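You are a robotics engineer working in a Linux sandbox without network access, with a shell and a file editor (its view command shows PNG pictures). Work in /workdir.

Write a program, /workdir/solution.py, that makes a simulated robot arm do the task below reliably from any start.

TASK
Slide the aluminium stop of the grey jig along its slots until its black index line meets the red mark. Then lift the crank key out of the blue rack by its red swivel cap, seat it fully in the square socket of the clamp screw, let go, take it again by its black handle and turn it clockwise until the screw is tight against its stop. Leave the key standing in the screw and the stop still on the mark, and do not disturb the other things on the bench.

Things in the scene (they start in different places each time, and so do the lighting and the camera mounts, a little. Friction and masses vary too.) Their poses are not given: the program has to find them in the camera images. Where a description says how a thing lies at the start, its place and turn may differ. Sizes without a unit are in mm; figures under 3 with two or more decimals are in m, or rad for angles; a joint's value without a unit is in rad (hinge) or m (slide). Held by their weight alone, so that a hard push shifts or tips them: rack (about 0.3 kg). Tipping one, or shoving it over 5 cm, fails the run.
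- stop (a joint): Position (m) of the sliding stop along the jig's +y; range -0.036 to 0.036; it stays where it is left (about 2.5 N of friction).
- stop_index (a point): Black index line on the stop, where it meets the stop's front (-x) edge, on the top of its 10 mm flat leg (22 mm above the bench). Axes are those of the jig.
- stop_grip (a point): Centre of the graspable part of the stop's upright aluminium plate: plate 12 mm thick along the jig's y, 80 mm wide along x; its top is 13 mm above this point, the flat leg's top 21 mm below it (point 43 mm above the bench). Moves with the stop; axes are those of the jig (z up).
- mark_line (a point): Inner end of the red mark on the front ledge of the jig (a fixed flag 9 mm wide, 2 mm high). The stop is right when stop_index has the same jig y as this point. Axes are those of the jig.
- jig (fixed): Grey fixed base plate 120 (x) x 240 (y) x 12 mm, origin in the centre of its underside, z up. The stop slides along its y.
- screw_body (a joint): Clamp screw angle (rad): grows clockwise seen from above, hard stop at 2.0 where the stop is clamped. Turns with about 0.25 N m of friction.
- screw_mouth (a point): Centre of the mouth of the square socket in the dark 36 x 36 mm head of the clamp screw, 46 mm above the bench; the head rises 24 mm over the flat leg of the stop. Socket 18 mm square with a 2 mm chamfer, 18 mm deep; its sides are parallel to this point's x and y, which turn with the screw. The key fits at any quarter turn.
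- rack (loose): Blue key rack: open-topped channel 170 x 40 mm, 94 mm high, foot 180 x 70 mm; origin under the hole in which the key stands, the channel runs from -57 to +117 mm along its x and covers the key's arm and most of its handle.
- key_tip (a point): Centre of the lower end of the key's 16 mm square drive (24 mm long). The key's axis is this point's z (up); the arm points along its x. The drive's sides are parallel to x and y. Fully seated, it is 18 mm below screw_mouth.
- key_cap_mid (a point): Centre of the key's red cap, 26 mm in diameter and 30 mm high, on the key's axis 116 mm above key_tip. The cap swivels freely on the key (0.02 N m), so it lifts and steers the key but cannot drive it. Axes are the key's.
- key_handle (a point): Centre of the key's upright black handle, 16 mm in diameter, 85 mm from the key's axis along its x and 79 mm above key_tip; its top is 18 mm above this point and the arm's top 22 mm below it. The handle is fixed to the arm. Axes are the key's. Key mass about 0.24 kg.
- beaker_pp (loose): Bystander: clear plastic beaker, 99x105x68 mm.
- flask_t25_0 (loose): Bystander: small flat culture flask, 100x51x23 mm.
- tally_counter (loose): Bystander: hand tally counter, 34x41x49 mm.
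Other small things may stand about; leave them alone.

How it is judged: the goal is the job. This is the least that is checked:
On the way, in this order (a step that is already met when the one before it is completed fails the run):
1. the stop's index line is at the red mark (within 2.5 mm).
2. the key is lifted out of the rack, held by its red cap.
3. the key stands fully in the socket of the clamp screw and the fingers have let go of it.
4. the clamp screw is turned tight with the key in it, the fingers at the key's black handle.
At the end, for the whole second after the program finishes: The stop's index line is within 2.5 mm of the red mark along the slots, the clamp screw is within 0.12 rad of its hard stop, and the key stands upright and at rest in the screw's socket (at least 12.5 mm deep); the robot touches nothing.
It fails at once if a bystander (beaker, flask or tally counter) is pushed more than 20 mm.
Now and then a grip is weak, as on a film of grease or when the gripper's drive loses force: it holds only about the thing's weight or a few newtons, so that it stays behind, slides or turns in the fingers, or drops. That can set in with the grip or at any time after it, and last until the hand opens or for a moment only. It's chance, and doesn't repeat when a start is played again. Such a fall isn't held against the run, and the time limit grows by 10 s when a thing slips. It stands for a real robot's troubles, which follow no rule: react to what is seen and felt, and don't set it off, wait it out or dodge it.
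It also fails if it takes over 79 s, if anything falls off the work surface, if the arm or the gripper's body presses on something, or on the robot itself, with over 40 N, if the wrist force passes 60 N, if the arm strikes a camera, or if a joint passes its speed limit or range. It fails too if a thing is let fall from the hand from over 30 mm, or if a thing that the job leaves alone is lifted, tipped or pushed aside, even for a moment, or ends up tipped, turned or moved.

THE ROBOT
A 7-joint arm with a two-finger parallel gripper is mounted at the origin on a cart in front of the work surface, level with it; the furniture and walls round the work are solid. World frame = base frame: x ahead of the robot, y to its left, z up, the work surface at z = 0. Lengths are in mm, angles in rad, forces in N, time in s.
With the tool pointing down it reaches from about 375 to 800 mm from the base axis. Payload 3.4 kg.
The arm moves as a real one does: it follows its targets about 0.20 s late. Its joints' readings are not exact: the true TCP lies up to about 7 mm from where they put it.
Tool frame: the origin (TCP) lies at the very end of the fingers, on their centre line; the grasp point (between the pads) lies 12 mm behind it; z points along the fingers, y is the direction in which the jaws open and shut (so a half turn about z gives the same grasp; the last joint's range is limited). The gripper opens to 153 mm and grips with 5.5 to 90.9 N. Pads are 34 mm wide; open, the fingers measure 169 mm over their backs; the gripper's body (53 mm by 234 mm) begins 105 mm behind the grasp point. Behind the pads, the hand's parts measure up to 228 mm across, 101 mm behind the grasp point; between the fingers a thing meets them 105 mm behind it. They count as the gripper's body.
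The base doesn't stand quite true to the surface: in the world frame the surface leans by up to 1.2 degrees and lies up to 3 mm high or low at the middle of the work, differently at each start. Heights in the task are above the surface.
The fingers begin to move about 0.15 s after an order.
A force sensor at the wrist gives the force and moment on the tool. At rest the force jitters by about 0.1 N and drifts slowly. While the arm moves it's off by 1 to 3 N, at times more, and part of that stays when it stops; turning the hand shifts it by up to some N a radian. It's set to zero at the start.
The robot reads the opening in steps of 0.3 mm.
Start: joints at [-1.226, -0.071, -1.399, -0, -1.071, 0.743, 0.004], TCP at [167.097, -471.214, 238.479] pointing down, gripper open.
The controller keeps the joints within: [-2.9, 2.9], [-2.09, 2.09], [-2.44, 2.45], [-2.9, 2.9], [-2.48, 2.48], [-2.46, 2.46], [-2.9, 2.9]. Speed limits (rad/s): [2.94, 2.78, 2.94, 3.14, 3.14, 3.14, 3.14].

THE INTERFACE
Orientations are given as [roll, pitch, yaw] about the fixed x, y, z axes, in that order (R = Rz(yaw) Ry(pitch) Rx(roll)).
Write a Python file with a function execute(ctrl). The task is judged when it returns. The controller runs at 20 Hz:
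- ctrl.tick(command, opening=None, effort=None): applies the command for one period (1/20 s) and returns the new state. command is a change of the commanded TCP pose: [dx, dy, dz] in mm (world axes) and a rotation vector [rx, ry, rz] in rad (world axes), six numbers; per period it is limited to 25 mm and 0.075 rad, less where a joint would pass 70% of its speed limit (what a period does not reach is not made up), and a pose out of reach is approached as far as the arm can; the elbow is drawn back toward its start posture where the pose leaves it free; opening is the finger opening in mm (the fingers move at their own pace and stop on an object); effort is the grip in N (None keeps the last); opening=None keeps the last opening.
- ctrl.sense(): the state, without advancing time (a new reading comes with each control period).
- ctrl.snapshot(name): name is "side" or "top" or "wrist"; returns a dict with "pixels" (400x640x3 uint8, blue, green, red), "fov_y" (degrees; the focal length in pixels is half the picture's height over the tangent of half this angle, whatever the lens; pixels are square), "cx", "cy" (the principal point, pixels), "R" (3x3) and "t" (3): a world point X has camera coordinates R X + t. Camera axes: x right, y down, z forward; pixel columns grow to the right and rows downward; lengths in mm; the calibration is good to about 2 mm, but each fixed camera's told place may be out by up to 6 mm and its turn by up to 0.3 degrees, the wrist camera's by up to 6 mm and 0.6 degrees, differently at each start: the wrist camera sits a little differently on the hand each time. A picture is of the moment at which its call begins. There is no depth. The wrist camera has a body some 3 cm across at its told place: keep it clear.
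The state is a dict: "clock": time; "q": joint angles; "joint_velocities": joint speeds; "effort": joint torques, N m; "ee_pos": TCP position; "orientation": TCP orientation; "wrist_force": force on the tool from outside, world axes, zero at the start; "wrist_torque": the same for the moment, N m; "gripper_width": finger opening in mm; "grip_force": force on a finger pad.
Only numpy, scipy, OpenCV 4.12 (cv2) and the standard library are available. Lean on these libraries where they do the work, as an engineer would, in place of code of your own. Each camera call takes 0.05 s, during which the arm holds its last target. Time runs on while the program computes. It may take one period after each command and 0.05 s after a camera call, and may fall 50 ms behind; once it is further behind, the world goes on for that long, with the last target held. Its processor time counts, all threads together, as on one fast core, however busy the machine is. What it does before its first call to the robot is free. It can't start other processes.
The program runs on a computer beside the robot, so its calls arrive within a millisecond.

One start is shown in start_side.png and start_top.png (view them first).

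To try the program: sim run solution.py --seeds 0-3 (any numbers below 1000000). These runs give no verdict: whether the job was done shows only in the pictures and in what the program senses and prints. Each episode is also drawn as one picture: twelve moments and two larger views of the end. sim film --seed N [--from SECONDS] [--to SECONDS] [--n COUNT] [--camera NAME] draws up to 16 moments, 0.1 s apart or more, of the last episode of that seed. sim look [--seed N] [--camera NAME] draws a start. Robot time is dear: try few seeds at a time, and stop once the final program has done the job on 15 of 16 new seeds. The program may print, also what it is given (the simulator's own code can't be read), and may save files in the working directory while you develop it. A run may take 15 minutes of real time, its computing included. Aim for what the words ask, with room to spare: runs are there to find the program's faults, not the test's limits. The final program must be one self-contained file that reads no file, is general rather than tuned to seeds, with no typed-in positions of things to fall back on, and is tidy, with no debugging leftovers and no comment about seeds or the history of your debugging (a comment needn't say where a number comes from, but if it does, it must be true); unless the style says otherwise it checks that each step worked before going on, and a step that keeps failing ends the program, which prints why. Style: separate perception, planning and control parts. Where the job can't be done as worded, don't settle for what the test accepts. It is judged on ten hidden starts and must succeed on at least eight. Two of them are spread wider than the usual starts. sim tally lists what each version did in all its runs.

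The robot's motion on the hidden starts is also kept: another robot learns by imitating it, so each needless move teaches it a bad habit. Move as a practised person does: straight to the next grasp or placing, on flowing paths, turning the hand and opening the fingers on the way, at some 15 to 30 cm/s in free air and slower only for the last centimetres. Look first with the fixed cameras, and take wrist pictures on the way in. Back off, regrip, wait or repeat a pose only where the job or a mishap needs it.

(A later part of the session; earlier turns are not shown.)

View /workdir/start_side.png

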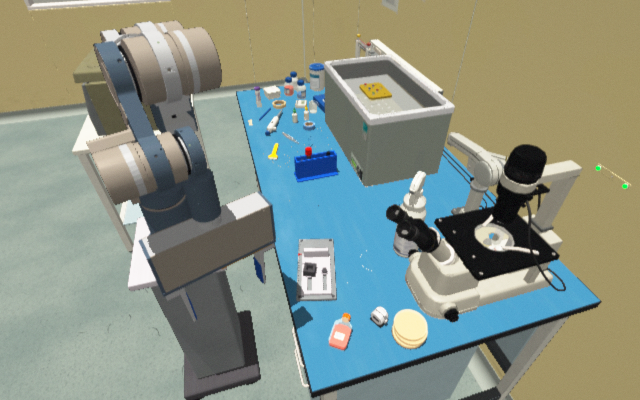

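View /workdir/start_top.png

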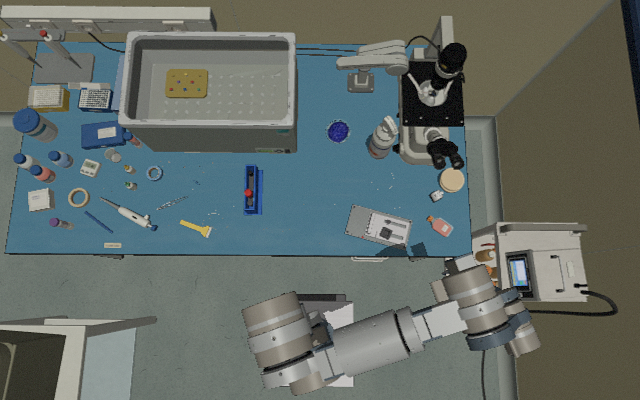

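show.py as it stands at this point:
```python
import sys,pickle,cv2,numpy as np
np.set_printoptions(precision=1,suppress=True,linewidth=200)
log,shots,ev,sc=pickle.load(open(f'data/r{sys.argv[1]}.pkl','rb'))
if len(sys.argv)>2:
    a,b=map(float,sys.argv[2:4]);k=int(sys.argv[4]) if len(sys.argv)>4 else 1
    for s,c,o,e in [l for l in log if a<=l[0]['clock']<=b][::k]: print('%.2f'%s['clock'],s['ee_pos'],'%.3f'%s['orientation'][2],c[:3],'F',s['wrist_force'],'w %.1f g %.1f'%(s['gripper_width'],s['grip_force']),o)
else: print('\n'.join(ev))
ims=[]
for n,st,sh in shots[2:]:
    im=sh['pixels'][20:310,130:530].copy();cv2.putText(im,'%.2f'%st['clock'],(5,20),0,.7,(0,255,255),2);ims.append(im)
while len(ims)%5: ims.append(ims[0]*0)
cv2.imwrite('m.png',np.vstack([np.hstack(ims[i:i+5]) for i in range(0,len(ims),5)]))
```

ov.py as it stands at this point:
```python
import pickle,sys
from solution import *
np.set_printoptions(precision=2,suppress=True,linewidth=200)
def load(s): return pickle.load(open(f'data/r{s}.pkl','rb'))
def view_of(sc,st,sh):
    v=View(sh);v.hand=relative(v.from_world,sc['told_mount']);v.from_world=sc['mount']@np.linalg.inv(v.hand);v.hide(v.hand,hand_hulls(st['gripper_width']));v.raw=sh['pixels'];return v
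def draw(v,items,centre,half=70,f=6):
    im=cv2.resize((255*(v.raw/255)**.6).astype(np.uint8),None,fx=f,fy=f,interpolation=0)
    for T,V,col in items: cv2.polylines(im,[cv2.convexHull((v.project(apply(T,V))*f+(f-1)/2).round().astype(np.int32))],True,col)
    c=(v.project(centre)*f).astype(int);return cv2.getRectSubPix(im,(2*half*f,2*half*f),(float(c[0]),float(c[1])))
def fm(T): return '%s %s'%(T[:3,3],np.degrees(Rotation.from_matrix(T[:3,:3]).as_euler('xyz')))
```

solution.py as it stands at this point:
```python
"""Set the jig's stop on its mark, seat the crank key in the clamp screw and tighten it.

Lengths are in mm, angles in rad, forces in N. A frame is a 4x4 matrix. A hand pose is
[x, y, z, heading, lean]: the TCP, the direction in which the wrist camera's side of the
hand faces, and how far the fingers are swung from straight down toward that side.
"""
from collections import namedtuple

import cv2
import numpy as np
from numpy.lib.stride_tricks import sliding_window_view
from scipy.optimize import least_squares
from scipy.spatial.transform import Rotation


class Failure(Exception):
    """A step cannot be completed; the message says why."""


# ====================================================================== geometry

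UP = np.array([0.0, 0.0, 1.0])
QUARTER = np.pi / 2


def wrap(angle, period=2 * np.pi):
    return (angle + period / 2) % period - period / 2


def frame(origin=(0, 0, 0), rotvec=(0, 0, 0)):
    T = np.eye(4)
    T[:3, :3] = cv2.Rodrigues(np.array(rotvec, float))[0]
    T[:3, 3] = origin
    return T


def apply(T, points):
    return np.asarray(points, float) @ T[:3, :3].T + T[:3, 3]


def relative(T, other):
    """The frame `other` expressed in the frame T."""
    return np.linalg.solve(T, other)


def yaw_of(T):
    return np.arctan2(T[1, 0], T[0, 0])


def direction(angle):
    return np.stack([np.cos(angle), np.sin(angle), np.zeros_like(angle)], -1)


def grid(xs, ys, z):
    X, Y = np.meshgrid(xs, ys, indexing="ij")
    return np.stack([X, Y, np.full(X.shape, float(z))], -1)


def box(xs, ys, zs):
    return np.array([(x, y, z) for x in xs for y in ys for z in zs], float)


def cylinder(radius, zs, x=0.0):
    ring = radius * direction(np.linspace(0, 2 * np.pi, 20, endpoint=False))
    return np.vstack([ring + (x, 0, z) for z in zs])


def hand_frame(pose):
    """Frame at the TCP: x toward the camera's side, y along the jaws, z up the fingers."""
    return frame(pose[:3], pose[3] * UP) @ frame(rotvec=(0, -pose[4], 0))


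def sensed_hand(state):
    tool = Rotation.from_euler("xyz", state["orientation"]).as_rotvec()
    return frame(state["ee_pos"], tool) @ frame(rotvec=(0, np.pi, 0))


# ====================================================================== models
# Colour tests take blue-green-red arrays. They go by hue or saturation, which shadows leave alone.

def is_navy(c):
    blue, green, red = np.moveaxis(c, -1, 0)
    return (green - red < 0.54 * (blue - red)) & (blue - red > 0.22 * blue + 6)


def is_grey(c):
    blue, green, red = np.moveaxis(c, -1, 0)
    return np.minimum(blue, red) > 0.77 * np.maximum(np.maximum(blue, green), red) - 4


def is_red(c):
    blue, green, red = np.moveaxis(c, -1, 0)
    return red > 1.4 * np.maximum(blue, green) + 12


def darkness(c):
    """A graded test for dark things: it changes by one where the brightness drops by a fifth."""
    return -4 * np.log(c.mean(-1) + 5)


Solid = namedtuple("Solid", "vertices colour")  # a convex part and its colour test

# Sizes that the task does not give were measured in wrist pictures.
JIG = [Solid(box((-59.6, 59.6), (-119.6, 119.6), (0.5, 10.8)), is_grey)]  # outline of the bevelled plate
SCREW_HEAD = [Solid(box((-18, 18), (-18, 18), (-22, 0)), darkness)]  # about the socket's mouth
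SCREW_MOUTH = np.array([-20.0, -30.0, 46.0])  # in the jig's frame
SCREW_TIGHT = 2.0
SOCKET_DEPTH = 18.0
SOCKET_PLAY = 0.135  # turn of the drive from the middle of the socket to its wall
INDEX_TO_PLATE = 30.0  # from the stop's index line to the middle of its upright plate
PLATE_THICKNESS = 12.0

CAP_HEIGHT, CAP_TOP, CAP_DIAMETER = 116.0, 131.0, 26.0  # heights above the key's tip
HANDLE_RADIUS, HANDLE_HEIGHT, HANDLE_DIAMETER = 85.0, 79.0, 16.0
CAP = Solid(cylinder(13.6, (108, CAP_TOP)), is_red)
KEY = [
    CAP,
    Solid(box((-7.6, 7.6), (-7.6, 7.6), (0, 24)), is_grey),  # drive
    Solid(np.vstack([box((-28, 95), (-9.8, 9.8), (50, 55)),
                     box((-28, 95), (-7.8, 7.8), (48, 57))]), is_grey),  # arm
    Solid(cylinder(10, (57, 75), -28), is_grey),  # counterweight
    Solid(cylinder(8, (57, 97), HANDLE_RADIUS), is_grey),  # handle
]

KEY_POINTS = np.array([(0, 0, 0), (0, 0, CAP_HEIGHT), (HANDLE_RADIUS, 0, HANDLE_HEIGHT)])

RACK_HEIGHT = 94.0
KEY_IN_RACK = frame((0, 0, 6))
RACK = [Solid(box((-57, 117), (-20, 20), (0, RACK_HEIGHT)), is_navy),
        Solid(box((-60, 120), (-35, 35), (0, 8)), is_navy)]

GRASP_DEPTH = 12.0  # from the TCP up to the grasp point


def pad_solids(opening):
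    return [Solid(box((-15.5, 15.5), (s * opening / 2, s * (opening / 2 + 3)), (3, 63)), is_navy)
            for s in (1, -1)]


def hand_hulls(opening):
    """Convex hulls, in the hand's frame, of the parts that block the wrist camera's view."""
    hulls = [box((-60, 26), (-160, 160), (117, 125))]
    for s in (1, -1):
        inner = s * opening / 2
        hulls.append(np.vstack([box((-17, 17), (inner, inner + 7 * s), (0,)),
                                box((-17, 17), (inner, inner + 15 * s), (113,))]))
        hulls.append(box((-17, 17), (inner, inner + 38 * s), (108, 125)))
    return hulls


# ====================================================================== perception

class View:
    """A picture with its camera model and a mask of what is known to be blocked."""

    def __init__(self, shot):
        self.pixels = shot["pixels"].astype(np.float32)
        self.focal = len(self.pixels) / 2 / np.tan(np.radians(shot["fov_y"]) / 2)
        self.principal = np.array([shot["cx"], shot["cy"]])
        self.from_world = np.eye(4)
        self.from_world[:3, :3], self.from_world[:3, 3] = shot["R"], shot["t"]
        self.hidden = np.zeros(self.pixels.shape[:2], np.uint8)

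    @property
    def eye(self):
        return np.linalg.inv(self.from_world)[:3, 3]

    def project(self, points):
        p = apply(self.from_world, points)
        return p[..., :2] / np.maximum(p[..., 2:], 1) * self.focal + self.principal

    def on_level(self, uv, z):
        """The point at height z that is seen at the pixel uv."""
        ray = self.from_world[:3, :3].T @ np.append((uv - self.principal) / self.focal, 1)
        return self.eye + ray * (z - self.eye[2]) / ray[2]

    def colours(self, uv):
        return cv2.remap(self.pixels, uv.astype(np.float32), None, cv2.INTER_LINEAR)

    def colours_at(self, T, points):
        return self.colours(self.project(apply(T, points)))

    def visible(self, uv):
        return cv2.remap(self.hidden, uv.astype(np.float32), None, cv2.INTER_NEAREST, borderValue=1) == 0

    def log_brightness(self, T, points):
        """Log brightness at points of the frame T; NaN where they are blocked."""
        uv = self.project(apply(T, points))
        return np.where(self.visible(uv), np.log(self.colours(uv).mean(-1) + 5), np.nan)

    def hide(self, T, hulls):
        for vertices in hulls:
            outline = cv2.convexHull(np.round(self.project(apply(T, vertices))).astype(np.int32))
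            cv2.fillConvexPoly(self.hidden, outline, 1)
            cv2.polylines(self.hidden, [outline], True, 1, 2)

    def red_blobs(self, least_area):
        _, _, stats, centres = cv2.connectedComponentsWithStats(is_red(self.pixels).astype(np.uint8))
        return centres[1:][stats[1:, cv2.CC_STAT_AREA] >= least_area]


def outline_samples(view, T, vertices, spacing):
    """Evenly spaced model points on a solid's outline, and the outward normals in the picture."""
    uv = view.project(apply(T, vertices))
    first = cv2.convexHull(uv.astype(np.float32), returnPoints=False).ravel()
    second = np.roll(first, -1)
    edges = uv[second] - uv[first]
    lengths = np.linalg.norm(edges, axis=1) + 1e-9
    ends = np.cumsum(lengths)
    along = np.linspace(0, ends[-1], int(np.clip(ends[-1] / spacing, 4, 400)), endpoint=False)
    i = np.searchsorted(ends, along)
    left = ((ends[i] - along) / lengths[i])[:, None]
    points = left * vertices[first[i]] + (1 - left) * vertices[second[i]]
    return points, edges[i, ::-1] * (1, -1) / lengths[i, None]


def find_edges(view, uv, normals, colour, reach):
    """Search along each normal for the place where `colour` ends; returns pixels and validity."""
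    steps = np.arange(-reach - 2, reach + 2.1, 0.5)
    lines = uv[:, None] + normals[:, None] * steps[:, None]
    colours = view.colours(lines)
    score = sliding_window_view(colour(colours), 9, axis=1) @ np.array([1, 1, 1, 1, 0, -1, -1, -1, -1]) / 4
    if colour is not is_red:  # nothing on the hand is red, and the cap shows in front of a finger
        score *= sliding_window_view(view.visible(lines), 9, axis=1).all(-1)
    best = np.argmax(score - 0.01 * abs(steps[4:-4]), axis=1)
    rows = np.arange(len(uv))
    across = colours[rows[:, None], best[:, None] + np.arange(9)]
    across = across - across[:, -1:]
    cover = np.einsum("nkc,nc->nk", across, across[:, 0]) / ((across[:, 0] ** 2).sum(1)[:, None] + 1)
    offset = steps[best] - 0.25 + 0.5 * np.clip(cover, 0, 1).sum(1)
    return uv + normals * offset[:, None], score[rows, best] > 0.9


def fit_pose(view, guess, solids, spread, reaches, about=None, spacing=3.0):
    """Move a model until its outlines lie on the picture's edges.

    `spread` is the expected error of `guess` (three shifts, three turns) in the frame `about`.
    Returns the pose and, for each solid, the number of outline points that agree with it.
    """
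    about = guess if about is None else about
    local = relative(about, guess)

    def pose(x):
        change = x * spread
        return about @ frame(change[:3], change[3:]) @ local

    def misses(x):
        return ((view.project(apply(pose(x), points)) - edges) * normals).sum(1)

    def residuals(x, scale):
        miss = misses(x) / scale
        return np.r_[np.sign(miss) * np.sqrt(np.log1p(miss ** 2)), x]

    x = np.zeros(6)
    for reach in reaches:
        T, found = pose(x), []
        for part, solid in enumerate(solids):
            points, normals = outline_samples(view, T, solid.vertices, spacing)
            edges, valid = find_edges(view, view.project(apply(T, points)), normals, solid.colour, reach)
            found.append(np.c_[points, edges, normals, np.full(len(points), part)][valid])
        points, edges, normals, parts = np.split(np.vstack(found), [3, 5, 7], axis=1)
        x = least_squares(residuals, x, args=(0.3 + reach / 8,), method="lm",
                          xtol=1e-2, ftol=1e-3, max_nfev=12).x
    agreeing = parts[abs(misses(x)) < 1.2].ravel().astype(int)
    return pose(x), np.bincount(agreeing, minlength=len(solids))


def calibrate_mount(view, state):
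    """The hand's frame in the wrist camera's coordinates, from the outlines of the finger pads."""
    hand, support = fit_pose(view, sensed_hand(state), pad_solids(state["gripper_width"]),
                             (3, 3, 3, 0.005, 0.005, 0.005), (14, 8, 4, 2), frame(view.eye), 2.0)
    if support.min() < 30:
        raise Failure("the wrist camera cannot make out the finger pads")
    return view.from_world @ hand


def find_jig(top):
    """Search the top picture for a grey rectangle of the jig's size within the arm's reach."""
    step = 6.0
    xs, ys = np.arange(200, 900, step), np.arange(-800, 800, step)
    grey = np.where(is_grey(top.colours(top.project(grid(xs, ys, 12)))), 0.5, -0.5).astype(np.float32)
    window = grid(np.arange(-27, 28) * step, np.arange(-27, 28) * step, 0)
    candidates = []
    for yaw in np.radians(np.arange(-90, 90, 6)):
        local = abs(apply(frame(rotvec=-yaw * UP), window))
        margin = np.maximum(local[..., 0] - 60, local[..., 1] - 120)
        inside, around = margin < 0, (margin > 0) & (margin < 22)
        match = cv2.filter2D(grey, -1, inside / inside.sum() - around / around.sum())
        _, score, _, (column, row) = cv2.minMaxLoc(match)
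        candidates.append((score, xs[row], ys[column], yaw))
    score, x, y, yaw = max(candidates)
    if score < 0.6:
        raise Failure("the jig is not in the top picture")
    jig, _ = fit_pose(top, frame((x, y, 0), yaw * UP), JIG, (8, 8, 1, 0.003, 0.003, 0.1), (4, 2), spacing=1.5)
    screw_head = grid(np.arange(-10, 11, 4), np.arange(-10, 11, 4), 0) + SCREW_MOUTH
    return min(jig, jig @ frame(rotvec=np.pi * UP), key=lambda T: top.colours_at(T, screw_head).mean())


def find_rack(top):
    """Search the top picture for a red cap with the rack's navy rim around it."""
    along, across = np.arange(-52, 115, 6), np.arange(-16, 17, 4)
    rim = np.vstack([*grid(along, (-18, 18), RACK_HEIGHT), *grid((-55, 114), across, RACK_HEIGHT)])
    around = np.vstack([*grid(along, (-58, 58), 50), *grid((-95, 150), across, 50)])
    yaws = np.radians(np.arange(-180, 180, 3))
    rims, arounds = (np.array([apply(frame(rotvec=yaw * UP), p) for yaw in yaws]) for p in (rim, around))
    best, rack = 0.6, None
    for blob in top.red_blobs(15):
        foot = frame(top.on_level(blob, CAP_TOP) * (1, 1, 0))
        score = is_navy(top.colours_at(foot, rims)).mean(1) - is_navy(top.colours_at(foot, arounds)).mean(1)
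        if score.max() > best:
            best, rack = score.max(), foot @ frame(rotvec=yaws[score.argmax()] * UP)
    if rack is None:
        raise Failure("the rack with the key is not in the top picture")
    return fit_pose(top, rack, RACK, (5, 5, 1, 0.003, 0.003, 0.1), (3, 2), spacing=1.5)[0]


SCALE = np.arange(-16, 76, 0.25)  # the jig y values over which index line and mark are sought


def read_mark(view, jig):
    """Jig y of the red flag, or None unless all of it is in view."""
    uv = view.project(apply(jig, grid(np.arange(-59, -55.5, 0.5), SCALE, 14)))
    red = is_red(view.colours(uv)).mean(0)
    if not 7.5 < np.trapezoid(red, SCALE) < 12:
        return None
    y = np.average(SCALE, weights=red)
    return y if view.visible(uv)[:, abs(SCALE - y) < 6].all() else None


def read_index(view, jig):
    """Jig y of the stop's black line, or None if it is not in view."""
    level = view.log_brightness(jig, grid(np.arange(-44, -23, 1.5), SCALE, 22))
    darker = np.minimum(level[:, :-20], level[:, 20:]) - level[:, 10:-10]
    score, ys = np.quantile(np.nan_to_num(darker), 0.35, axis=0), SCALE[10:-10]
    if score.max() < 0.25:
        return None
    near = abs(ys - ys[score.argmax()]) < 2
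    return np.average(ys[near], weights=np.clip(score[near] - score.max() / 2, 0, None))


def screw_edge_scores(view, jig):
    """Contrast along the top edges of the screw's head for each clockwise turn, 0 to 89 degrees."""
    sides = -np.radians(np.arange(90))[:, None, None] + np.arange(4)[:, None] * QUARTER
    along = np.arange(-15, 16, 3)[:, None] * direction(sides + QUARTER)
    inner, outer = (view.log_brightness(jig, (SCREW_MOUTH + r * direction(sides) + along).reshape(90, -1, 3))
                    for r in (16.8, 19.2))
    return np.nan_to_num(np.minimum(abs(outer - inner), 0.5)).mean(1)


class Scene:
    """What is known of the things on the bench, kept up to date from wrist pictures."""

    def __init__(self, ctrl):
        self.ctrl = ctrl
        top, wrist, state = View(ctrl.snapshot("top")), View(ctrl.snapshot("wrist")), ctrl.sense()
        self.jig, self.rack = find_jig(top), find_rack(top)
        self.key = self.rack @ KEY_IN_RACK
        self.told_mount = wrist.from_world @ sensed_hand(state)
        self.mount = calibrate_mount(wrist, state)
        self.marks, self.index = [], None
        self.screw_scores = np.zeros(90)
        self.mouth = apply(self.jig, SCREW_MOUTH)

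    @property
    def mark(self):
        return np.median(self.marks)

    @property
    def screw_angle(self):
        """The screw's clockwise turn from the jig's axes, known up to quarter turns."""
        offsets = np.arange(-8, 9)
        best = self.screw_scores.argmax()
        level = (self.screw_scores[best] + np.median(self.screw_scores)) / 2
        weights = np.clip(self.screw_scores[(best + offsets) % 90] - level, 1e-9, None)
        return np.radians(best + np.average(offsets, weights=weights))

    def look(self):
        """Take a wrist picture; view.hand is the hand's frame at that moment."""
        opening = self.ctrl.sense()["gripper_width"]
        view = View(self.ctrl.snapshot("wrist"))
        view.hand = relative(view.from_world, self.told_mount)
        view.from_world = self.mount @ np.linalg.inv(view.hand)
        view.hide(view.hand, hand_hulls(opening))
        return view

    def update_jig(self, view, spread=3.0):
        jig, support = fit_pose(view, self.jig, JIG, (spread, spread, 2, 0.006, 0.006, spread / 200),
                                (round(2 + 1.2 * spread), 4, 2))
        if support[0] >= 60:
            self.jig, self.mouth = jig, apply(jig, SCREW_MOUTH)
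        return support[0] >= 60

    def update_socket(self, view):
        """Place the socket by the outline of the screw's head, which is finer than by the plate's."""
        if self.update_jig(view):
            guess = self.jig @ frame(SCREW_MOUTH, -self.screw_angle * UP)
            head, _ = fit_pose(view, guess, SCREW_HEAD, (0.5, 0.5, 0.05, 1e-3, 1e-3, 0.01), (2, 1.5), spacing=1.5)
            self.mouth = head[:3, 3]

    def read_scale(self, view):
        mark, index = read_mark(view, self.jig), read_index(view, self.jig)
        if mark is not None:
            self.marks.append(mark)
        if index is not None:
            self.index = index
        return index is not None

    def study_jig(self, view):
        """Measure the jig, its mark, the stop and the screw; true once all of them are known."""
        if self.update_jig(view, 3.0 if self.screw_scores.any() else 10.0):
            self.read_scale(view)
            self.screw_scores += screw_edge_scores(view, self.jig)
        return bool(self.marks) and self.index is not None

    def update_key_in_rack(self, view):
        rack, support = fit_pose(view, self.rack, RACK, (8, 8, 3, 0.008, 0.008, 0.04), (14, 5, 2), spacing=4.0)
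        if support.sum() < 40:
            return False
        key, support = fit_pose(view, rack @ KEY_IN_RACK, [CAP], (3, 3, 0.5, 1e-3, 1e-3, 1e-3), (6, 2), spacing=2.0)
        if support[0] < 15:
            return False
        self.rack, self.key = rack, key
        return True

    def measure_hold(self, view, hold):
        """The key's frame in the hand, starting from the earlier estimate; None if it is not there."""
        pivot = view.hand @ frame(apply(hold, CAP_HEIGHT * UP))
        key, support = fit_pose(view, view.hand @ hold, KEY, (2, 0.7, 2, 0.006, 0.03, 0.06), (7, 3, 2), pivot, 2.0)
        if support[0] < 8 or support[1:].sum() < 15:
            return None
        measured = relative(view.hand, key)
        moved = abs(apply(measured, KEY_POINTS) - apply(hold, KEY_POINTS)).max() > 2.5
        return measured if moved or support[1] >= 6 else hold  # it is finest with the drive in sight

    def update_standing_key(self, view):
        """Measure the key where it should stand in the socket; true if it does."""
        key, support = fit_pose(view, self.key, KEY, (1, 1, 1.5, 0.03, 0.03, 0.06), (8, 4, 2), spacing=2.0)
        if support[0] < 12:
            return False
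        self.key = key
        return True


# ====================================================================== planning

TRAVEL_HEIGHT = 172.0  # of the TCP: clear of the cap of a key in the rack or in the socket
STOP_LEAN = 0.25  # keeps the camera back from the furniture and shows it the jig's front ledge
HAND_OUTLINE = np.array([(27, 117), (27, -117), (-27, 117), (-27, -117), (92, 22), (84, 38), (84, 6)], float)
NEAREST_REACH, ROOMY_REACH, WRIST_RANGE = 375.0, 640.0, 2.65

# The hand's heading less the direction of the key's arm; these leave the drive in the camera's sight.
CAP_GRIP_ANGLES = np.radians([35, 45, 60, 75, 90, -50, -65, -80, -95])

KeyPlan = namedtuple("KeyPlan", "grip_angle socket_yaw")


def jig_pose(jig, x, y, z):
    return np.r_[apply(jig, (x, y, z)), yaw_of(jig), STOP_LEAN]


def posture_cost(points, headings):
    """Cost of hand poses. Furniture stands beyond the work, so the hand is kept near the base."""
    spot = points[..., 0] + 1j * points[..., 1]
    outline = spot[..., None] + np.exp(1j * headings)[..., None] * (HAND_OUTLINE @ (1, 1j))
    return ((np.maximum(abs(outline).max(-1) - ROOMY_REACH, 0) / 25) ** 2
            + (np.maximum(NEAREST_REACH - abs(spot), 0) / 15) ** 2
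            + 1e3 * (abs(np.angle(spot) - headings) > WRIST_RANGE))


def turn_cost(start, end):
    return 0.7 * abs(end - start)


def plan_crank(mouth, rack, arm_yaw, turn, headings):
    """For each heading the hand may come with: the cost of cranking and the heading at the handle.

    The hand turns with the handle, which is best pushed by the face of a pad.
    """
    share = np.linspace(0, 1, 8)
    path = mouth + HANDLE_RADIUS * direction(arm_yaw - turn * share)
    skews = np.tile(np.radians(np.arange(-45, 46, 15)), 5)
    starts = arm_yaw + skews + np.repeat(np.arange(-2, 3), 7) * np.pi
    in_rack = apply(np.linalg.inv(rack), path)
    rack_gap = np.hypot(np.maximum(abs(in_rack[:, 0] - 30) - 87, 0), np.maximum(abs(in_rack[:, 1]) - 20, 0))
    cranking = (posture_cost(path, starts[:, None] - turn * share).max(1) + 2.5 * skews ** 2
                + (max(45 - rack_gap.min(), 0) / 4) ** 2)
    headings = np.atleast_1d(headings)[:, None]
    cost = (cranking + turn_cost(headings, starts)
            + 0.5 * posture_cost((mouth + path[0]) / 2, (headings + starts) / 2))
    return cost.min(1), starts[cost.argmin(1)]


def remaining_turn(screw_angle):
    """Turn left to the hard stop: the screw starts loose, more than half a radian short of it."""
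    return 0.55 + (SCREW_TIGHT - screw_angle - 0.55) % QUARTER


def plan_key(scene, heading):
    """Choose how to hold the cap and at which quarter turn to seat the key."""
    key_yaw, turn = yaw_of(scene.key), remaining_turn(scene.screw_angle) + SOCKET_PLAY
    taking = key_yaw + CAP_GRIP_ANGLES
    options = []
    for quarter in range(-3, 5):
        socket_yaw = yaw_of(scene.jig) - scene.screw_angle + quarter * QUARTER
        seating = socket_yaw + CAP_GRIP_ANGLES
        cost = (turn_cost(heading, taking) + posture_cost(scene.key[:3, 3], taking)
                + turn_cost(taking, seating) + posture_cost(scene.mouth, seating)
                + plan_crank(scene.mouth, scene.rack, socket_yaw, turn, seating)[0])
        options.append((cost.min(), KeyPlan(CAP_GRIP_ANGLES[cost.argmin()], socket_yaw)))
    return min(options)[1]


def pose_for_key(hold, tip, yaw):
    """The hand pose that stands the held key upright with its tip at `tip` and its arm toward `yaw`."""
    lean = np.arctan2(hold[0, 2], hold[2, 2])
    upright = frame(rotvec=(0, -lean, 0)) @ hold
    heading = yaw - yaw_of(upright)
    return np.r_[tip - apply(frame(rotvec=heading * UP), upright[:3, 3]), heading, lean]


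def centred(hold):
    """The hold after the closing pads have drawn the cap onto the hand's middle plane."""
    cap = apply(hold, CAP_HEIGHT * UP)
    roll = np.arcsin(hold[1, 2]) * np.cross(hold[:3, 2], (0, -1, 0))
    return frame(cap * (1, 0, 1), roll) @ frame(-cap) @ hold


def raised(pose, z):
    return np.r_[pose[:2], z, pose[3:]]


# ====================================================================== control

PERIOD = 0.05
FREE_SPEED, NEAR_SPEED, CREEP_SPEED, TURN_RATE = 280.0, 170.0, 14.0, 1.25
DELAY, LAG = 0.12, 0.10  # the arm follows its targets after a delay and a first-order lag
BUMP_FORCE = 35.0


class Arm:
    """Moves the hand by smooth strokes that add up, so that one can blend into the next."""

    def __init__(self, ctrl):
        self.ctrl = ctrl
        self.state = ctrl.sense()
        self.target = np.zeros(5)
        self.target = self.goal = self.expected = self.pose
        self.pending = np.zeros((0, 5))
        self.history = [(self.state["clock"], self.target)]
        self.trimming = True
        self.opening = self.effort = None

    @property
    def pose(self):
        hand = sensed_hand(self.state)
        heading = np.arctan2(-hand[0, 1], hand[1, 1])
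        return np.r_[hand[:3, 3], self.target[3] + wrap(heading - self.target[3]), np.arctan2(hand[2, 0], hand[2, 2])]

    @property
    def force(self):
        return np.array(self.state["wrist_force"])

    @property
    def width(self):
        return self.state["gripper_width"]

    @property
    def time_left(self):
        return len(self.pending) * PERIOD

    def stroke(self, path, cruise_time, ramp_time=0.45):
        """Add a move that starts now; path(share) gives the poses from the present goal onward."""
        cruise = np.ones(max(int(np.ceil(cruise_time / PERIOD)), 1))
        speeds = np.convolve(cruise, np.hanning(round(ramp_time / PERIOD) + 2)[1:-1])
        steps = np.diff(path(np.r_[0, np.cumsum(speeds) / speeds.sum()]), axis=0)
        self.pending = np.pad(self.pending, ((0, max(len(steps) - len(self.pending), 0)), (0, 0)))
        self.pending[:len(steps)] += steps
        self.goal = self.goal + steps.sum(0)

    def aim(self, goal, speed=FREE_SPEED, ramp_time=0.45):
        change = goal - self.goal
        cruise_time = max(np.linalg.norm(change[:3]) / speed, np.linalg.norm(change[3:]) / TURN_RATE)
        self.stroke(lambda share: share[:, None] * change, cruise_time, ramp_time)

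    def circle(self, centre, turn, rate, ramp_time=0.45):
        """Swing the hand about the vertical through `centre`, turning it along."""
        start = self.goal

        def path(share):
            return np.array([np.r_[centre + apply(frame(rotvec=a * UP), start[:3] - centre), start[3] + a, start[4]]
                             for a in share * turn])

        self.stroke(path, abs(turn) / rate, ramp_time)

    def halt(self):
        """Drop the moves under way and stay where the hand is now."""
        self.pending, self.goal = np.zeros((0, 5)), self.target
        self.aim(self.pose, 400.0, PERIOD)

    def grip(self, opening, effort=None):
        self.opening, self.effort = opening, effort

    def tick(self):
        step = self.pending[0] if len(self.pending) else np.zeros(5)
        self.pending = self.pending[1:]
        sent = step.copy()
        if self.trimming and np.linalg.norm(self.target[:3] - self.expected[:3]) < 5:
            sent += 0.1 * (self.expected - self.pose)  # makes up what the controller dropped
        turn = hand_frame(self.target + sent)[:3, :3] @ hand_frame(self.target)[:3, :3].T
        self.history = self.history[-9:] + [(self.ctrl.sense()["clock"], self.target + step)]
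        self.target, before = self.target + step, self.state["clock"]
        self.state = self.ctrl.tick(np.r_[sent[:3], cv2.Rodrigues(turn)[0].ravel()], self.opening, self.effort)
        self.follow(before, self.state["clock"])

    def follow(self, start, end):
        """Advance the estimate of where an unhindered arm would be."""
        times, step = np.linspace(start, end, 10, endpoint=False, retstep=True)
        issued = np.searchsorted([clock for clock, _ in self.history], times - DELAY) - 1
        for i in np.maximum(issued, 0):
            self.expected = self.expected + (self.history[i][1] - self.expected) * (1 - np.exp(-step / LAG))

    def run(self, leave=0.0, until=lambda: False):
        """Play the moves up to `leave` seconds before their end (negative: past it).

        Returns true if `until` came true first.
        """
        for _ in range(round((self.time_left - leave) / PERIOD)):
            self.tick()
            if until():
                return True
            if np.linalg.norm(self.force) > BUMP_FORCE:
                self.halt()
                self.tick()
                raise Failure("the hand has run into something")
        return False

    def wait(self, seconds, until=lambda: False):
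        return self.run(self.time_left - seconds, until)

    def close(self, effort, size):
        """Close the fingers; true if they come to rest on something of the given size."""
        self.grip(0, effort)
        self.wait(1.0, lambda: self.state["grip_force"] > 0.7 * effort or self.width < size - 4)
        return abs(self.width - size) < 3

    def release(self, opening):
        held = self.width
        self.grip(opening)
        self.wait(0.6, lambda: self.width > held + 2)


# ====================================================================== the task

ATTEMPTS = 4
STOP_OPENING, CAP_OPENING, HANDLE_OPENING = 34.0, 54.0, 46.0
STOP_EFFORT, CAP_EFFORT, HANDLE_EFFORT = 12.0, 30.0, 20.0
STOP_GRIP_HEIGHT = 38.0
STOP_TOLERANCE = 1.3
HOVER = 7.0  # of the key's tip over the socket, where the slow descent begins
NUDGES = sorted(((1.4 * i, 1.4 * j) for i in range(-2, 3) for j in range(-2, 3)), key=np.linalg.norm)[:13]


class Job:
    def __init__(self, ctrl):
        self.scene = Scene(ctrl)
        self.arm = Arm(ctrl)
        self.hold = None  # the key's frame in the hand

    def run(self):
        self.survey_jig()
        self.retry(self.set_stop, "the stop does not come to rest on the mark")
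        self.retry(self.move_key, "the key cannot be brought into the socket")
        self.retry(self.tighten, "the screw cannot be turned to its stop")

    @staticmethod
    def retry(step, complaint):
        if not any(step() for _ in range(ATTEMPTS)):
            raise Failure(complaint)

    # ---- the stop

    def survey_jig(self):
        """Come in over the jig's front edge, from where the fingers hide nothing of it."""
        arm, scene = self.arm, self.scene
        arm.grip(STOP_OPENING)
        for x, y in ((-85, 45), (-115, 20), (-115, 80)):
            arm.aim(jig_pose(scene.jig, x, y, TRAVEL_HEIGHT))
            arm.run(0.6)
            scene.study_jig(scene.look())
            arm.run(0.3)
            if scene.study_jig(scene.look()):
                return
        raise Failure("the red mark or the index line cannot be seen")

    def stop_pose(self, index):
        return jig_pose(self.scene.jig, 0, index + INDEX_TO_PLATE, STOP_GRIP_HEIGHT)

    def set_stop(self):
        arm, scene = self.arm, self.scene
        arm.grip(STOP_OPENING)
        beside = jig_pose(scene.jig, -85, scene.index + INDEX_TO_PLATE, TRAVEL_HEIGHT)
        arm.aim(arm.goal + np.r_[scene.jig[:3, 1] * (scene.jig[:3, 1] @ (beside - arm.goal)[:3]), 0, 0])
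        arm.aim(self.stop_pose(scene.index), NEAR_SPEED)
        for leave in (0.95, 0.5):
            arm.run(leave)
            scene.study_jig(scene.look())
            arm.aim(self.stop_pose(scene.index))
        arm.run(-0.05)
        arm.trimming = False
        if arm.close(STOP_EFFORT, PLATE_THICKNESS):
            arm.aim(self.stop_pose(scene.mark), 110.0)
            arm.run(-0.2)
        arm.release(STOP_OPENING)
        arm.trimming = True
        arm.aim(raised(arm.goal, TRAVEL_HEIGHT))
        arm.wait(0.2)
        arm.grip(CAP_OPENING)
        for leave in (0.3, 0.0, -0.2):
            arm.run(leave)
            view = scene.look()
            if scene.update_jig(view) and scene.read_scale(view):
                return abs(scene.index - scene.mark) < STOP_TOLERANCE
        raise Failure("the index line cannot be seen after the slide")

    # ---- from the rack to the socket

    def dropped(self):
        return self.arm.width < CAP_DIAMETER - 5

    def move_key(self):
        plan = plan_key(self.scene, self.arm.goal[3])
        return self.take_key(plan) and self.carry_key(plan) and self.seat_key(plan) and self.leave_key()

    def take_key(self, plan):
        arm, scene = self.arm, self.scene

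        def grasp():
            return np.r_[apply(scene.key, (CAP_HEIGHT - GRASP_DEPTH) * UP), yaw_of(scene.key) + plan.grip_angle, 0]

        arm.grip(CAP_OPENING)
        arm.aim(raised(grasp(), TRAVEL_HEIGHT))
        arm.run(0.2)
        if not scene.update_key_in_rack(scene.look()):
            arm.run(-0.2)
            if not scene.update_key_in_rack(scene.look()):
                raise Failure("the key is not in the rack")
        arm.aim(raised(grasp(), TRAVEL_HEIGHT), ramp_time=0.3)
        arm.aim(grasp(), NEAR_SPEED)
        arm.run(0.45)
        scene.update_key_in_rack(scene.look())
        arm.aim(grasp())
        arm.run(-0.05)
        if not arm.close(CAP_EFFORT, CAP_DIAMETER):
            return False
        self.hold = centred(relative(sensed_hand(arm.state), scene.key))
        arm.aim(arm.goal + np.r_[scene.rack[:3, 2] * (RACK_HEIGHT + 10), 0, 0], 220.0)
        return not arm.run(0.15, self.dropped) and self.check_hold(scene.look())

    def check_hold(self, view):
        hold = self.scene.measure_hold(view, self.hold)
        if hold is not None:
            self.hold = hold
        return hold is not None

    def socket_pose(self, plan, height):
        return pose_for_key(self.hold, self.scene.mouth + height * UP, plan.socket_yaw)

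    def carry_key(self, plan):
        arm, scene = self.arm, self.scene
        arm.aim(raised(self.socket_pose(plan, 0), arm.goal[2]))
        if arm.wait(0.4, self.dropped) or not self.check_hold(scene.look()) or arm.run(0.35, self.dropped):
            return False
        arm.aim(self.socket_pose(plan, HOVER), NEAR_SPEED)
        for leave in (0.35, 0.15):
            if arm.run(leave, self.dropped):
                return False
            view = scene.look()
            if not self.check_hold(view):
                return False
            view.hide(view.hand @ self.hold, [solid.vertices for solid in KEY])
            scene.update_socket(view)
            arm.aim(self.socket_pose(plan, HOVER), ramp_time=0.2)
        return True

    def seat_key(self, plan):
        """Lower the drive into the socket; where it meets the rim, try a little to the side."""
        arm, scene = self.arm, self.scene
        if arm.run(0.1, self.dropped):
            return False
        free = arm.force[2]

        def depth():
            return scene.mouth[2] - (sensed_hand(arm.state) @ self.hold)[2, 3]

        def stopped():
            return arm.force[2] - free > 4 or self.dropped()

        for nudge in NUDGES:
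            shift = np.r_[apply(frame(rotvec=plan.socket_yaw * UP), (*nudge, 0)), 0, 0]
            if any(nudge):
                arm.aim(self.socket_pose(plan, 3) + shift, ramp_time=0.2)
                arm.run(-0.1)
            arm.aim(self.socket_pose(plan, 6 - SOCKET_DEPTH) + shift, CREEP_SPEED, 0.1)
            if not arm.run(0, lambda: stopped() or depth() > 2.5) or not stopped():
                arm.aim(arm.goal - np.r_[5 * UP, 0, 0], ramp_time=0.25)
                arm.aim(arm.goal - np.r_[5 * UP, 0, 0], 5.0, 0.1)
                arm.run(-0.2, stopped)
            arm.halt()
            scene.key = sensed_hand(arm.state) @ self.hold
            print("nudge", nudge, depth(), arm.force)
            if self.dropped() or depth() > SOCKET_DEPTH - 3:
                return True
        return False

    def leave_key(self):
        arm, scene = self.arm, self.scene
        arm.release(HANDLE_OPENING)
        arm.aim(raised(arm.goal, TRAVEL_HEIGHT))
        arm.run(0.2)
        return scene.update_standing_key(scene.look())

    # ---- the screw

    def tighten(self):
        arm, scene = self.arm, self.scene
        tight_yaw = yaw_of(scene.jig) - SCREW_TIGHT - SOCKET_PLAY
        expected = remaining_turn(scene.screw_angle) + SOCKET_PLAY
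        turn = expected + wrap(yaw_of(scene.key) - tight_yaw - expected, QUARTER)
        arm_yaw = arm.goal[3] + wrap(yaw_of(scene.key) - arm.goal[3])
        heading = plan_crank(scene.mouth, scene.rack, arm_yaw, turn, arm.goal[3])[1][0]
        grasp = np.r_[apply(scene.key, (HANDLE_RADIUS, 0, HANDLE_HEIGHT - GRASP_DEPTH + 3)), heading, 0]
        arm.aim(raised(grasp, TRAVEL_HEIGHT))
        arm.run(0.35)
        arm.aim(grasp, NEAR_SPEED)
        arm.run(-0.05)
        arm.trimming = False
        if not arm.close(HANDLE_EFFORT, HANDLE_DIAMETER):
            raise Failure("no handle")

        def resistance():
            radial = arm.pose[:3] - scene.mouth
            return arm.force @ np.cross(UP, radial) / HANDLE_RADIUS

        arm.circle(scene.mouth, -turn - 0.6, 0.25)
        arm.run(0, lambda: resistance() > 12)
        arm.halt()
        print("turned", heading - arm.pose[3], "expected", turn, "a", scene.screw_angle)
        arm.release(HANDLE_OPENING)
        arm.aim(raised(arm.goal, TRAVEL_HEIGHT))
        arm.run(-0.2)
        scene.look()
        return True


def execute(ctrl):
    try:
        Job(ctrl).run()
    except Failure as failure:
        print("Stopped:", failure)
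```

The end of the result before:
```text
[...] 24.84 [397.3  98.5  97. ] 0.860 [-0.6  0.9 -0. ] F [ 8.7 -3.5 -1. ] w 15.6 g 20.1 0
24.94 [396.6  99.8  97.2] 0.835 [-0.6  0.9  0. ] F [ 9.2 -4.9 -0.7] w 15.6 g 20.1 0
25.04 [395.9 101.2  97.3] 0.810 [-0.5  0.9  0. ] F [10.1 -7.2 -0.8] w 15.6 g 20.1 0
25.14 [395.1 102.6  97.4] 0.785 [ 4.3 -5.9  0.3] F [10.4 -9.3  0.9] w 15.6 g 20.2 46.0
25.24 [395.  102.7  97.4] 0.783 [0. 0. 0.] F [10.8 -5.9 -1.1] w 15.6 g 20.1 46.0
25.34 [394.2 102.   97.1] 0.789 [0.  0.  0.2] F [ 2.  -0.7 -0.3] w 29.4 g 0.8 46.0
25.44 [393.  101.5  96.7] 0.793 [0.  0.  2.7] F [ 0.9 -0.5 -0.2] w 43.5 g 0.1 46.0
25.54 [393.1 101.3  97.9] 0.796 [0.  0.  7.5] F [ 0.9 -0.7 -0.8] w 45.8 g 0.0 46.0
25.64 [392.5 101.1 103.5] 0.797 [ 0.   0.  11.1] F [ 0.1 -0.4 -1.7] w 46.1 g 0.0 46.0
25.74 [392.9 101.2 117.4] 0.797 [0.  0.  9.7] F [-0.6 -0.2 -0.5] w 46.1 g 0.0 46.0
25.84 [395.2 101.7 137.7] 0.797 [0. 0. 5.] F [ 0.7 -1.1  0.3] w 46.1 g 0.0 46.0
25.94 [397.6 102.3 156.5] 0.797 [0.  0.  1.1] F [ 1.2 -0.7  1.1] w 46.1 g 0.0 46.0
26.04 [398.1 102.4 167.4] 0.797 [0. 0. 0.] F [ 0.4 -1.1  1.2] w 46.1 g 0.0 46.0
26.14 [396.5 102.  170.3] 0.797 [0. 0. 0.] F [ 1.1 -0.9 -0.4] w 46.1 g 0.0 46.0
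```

```bash
cd /workdir; sed -i 's/JIG = \[Solid(box((-59.6, 59.6), (-119.6, 119.6), (0.5, 10.8))/JIG = [Solid(box((-60, 60), (-120, 120), (0.5, 11))/' solution.py; python3 show.py 1 | tail -32; cat > c.py <<'E'
from ov import *
ims=[]
for seed in sys.argv[1:]:
  log,shots,ev,sc=load(seed)
  S=Scene.__new__(Scene);S.__dict__.update(sc);hold=None
  t0=[float(e.split()[0]) for e in ev if 'take_key' in e][-1];t1=[float(e.split()[0]) for e in ev if 'carry_key' in e][-1]
  g=[float(e.split()[3]) for e in ev if 'plan_key' in e][-1];hold=frame((0,0,-104.5),-g*UP)
  for n,st,sh in shots[2:]:
    t=st['clock']
    if t0-.1<t<t1:
        v=view_of(sc,st,sh);hold=S.measure_hold(v,hold);K=v.hand@hold
        if t>t1-.5:
            v.hide(K,[s.vertices for s in KEY]);S.update_socket(v);H=S.jig@frame(SCREW_MOUTH,-S.screw_angle*UP);p=H[:3,3].copy();H[:3,3]=S.mouth
            print(seed,t,fm(hold),S.mouth,p)
            ims.append(draw(v,[(K,s.vertices,(0,255,255)) for s in KEY]+[(H,box((-18,18),(-18,18),(0,)),(0,255,0)),(H,box((-18,18),(-18,18),(0,-22)),(0,255,0))],H[:3,3],28,12))
        elif t>t0+.1: ims.append(draw(v,[(K,s.vertices,(0,255,255)) for s in KEY],K[:3,3],28,12))
cv2.imwrite('m.png',np.vstack([np.hstack(ims[i:i+3]) for i in range(0,len(ims),3)]))
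E
python3 c.py 0 1
```

View /workdir/m.png

```text
3.14 read_index -> 2.07
3.64 fit_pose -> [ 544.6 -114.    -3.5] [ 0.6  1.2 15.4] [198]
3.64 read_mark -> None
3.64 read_index -> 2.35
6.44 fit_pose -> [ 545.  -115.4   -3.5] [ 0.6  1.4 15.4] [118]
6.44 read_mark -> None
6.44 read_index -> 53.95
6.44 set_stop -> True
6.44 plan_key -> 0.61 -1.42
7.19 fit_pose -> [512.1  85.1  -4.2] [ 0.2  0.8 -4.2] [24 65]
7.19 fit_pose -> [512.7  85.    1.5] [ 0.2  0.8 -4.2] [35]
7.59 fit_pose -> [511.7  84.4  -3.9] [ 0.1  1.3 -4.1] [53 37]
7.59 fit_pose -> [512.5  85.1   1.7] [ 0.1  1.3 -4.1] [50]
9.24 fit_pose -> [514.5  83.   75. ] [-1.2  1.6 -4.2] [50 13 86  0 15]
9.24 measure_hold -> [  -5.     0.1 -105.9] [ -1.2   1.8 -35.2]
9.24 take_key -> True
9.69 fit_pose -> [513.2  70.3 101.6] [-1.1  1.7 -8.2] [48 12 82  0 22]
9.69 measure_hold -> [  -4.6    0.  -106.1] [ -1.1   1.7 -35. ]
10.89 fit_pose -> [ 532.4 -144.3   95.2] [ -0.3   0.1 -79.1] [50  2 54  0 24]
10.89 measure_hold -> [  -4.6    0.  -106.1] [ -1.1   1.7 -35. ]
10.89 fit_pose -> [ 544.7 -114.5   -2.8] [ 0.7  1.4 15.3] [94]
10.89 fit_pose -> [ 534.8 -149.    43.3] [0.5 1.4 8.5] [36]
11.14 fit_pose -> [ 531.7 -148.7   68.5] [ -0.5   0.1 -81. ] [49  1 54  0 23]
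11.14 measure_hold -> [  -4.6    0.  -106.1] [ -1.1   1.7 -35. ]
11.14 fit_pose -> [ 544.8 -114.5   -3.1] [ 0.7  1.4 15.3] [92]
11.14 fit_pose -> [ 534.8 -148.8   43. ] [0.5 1.4 8.5] [39]
11.14 carry_key -> True
15.09 seat_key -> True
15.74 fit_pose -> [ 534.8 -149.8   21.7] [ -1.9   0.4 -81.6] [58  1 12  0 19]
15.74 leave_key -> True
15.74 move_key -> True
27.79 tighten -> True
0 11.5417 [  -1.29    1.29 -105.25] [  0.03   0.83 -34.97] [466.17 148.91  47.51] [465.7  149.82  47.51]
0 11.7917 [  -1.29    1.29 -105.25] [  0.03   0.83 -34.97] [466.43 148.81  47.4 ] [465.98 149.95  47.4 ]
1 10.8417 [  -4.66   -0.   -106.12] [ -1.07   1.73 -34.96] [ 534.62 -148.88   42.05] [ 534.12 -148.72   42.06]
1 11.0917 [  -4.66   -0.   -106.12] [ -1.07   1.73 -34.96] [ 534.59 -148.64   41.71] [ 534.23 -148.7    41.72]
```

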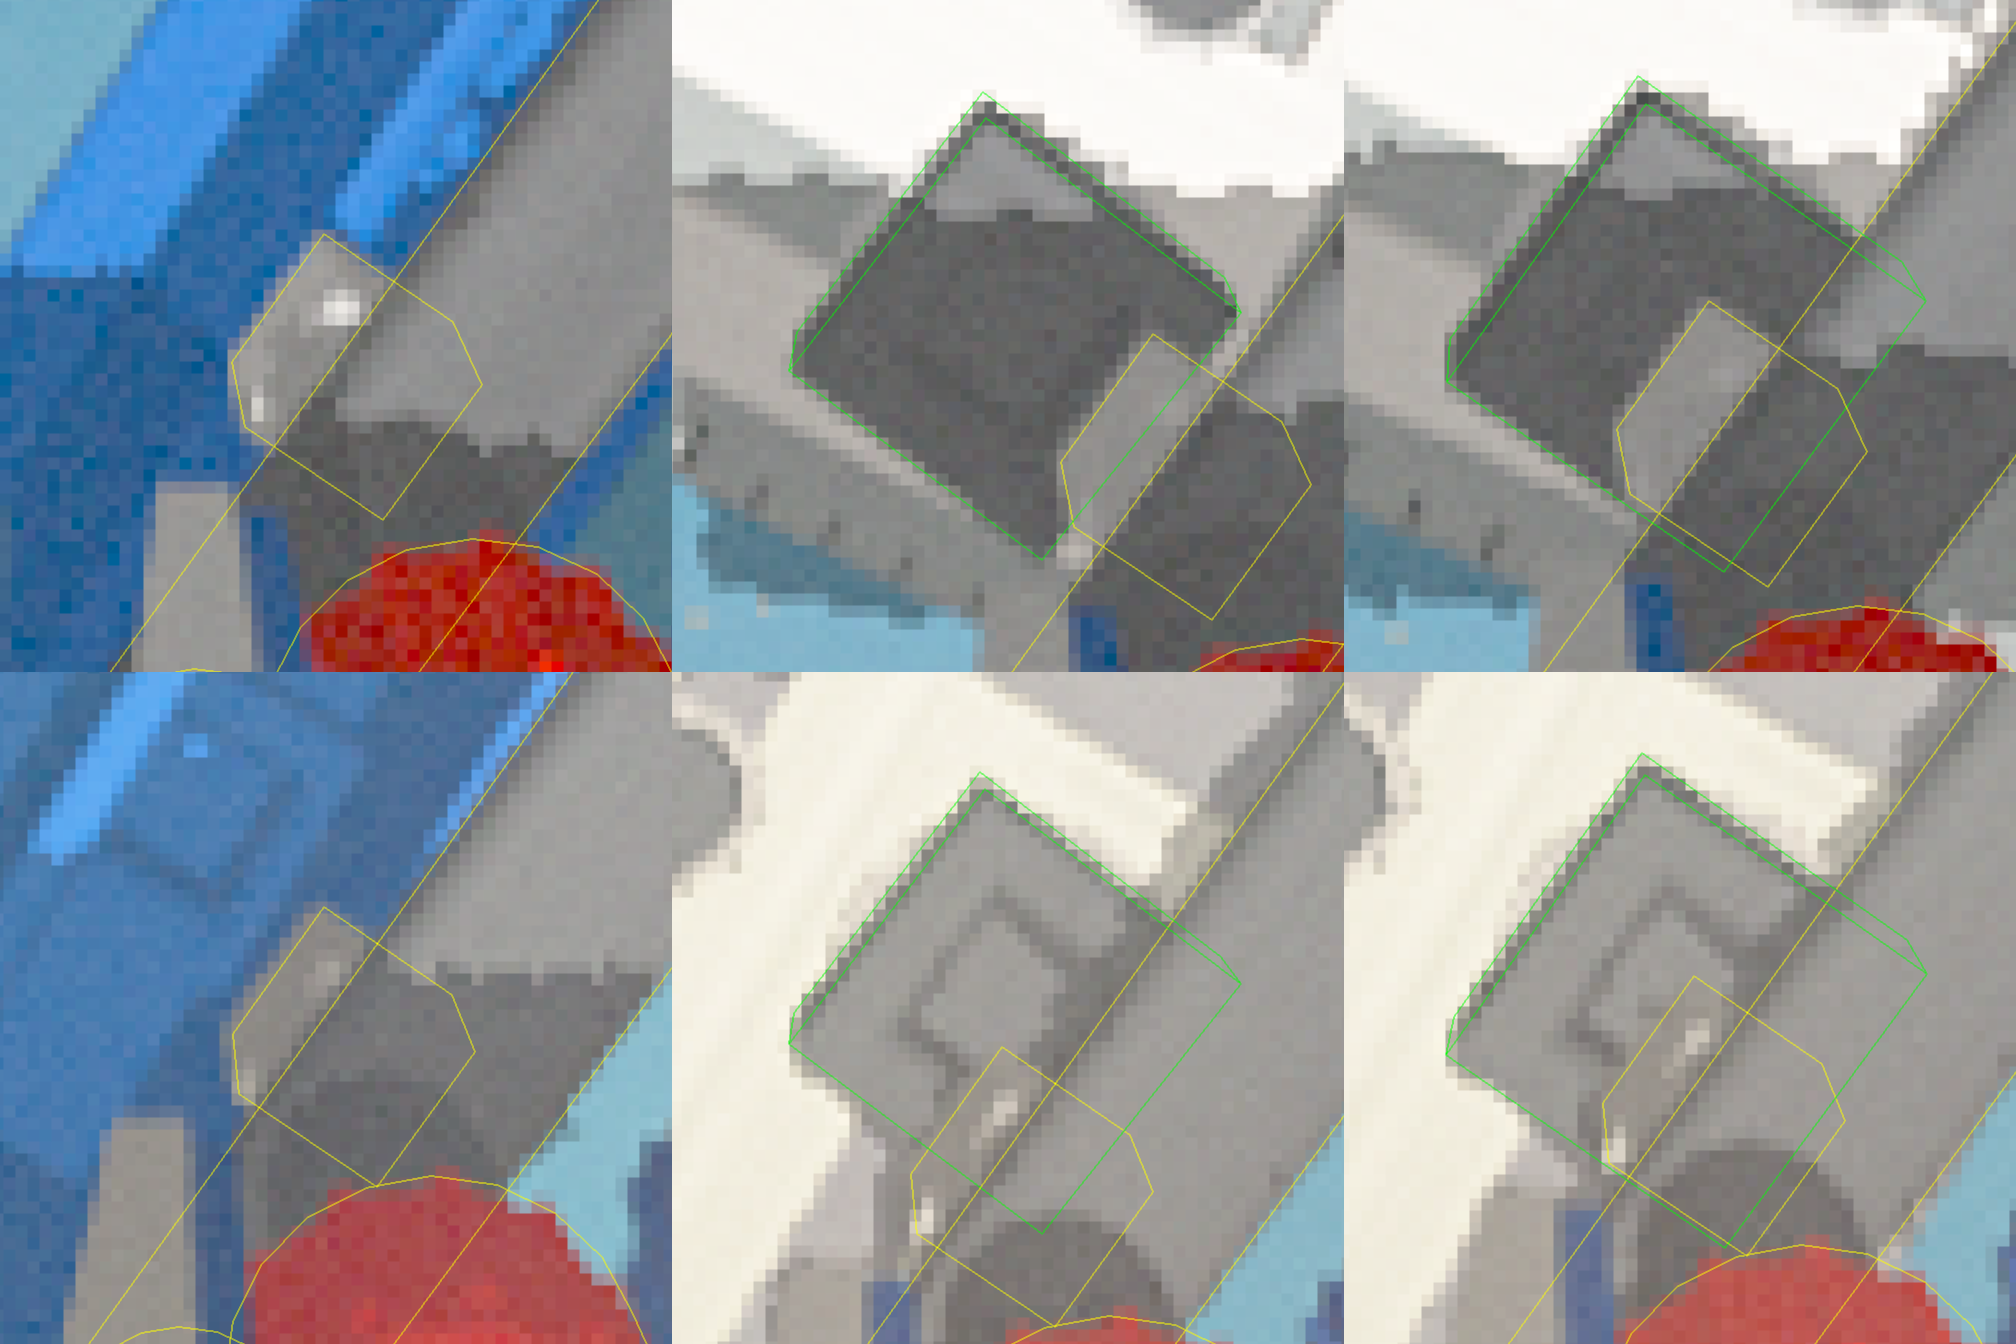

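```bash
cd /workdir; sed -i 's/JIG = \[Solid(box((-60, 60), (-120, 120), (0.5, 11)), is_grey)\].*/JIG = [Solid(box((-60, 60), (-120, 120), (0, 12)), is_grey)]/; s/(0.5, 0.5, 0.05, 1e-3/(0.8, 0.8, 0.05, 1e-3/' solution.py; cat > d.py <<'E'
from ov import *
log,shots,ev,sc=load('0p')
F=np.array([l[0]['wrist_force'] for l in log]);M=np.array([l[0]['wrist_torque'] for l in log])*1000;t=np.array([l[0]['clock'] for l in log]);P=np.array([l[0]['ee_pos'] for l in log])
on=(F[:,2]>0.5)&(t>13);st=np.flatnonzero(on[1:]&~on[:-1])+1;Rk=frame(rotvec=.47*UP)
rows=[]
for i in st:
    j=i+np.argmin(on[i:]);f=F[i:j].mean(0)-F[i-8:i-2].mean(0);m=M[i:j].mean(0)-M[i-8:i-2].mean(0)
    rows.append((apply(Rk,P[i]-[467.0,147.1,0])[:2],apply(Rk,f),apply(Rk,m),j-i))
for rz in (-250,-300,-350):
  print(rz)
  for p,f,m,n in rows: print(p.round(1),f,n,'r',np.array([(rz*f[0]-m[1])/f[2],(m[0]+rz*f[1])/f[2]]).round(0)) if rz==-300 else 0
# lever arm from the crank
log=load(0)[0];L=[l[0] for l in log if 24.0<l[0]['clock']<25.3]
f=np.array([s['wrist_force'] for s in L]);m=np.array([s['wrist_torque'] for s in L])*1000
print(np.polyfit(f[:,1],m[:,0],1),np.polyfit(f[:,0],m[:,1],1))
E
python3 d.py
```

```text
-250
-300
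[-3.9 -2. ] [ 0.39 -0.38  7.35] 4 r [-12.   1.]
[-2.3 -1.7] [-0.31 -0.19  8.71] 4 r [ 13. -10.]
[-0.8 -1.8] [-0.24 -0.31  6.7 ] 2 r [12.  3.]
[ 0.6 -1.8] [-0.78  0.22  6.21] 2 r [ 31. -11.]
[ 2.1 -1.8] [-0.78 -0.65  8.3 ] 4 r [14. 11.]
[ 1.9 -0.3] [-0.51 -0.62  7.1 ] 4 r [ 5. 10.]
[-2.5 -0.2] [ 0.34 -0.14  7.1 ] 4 r [ -8. -12.]
[-3.7  0. ] [ 0.44 -0.47  8.97] 4 r [-10.  -6.]
[-3.9  1.3] [ 0.22 -0.5   8.79] 4 r [-4. -3.]
[-2.1  1.1] [ 0.43 -0.59  8.27] 4 r [-12.   2.]
[-0.8  1. ] [-0.31 -1.17  6.84] 4 r [15. 20.]
[0.6 1. ] [ 0.25 -0.72  6.85] 4 r [-14.   5.]
[2.1 1.1] [-0.86 -0.37  8.06] 4 r [18. -7.]
[2.  2.8] [-0.34 -1.18  9.3 ] 4 r [ 4. 12.]
[0.5 2.7] [ 0.1  -1.18  8.2 ] 4 r [-5. 12.]
[-0.7  2.8] [-0.43 -1.11  9.63] 4 r [ 2. 12.]
[-2.2  3.1] [-0.34 -0.62  9.37] 4 r [13. -4.]
[-3.6  3. ] [-0.06 -0.46  9.07] 4 r [ 4. -6.]
[-3.8  4.3] [ 0.15 -0.55  9.05] 4 r [-1. -4.]
[-2.1  4.1] [ 0.12 -0.82  9.31] 4 r [0. 4.]
[-0.7  4.1] [-0.3  -1.43  9.23] 4 r [ 7. 18.]
[0.6 4.1] [-0.22 -1.29  9.24] 4 r [ 5. 11.]
[2.1 4.1] [-0.   -0.78  9.55] 4 r [-5.  0.]
-350
[247.72  44.35] [-264.47  154.25]
```

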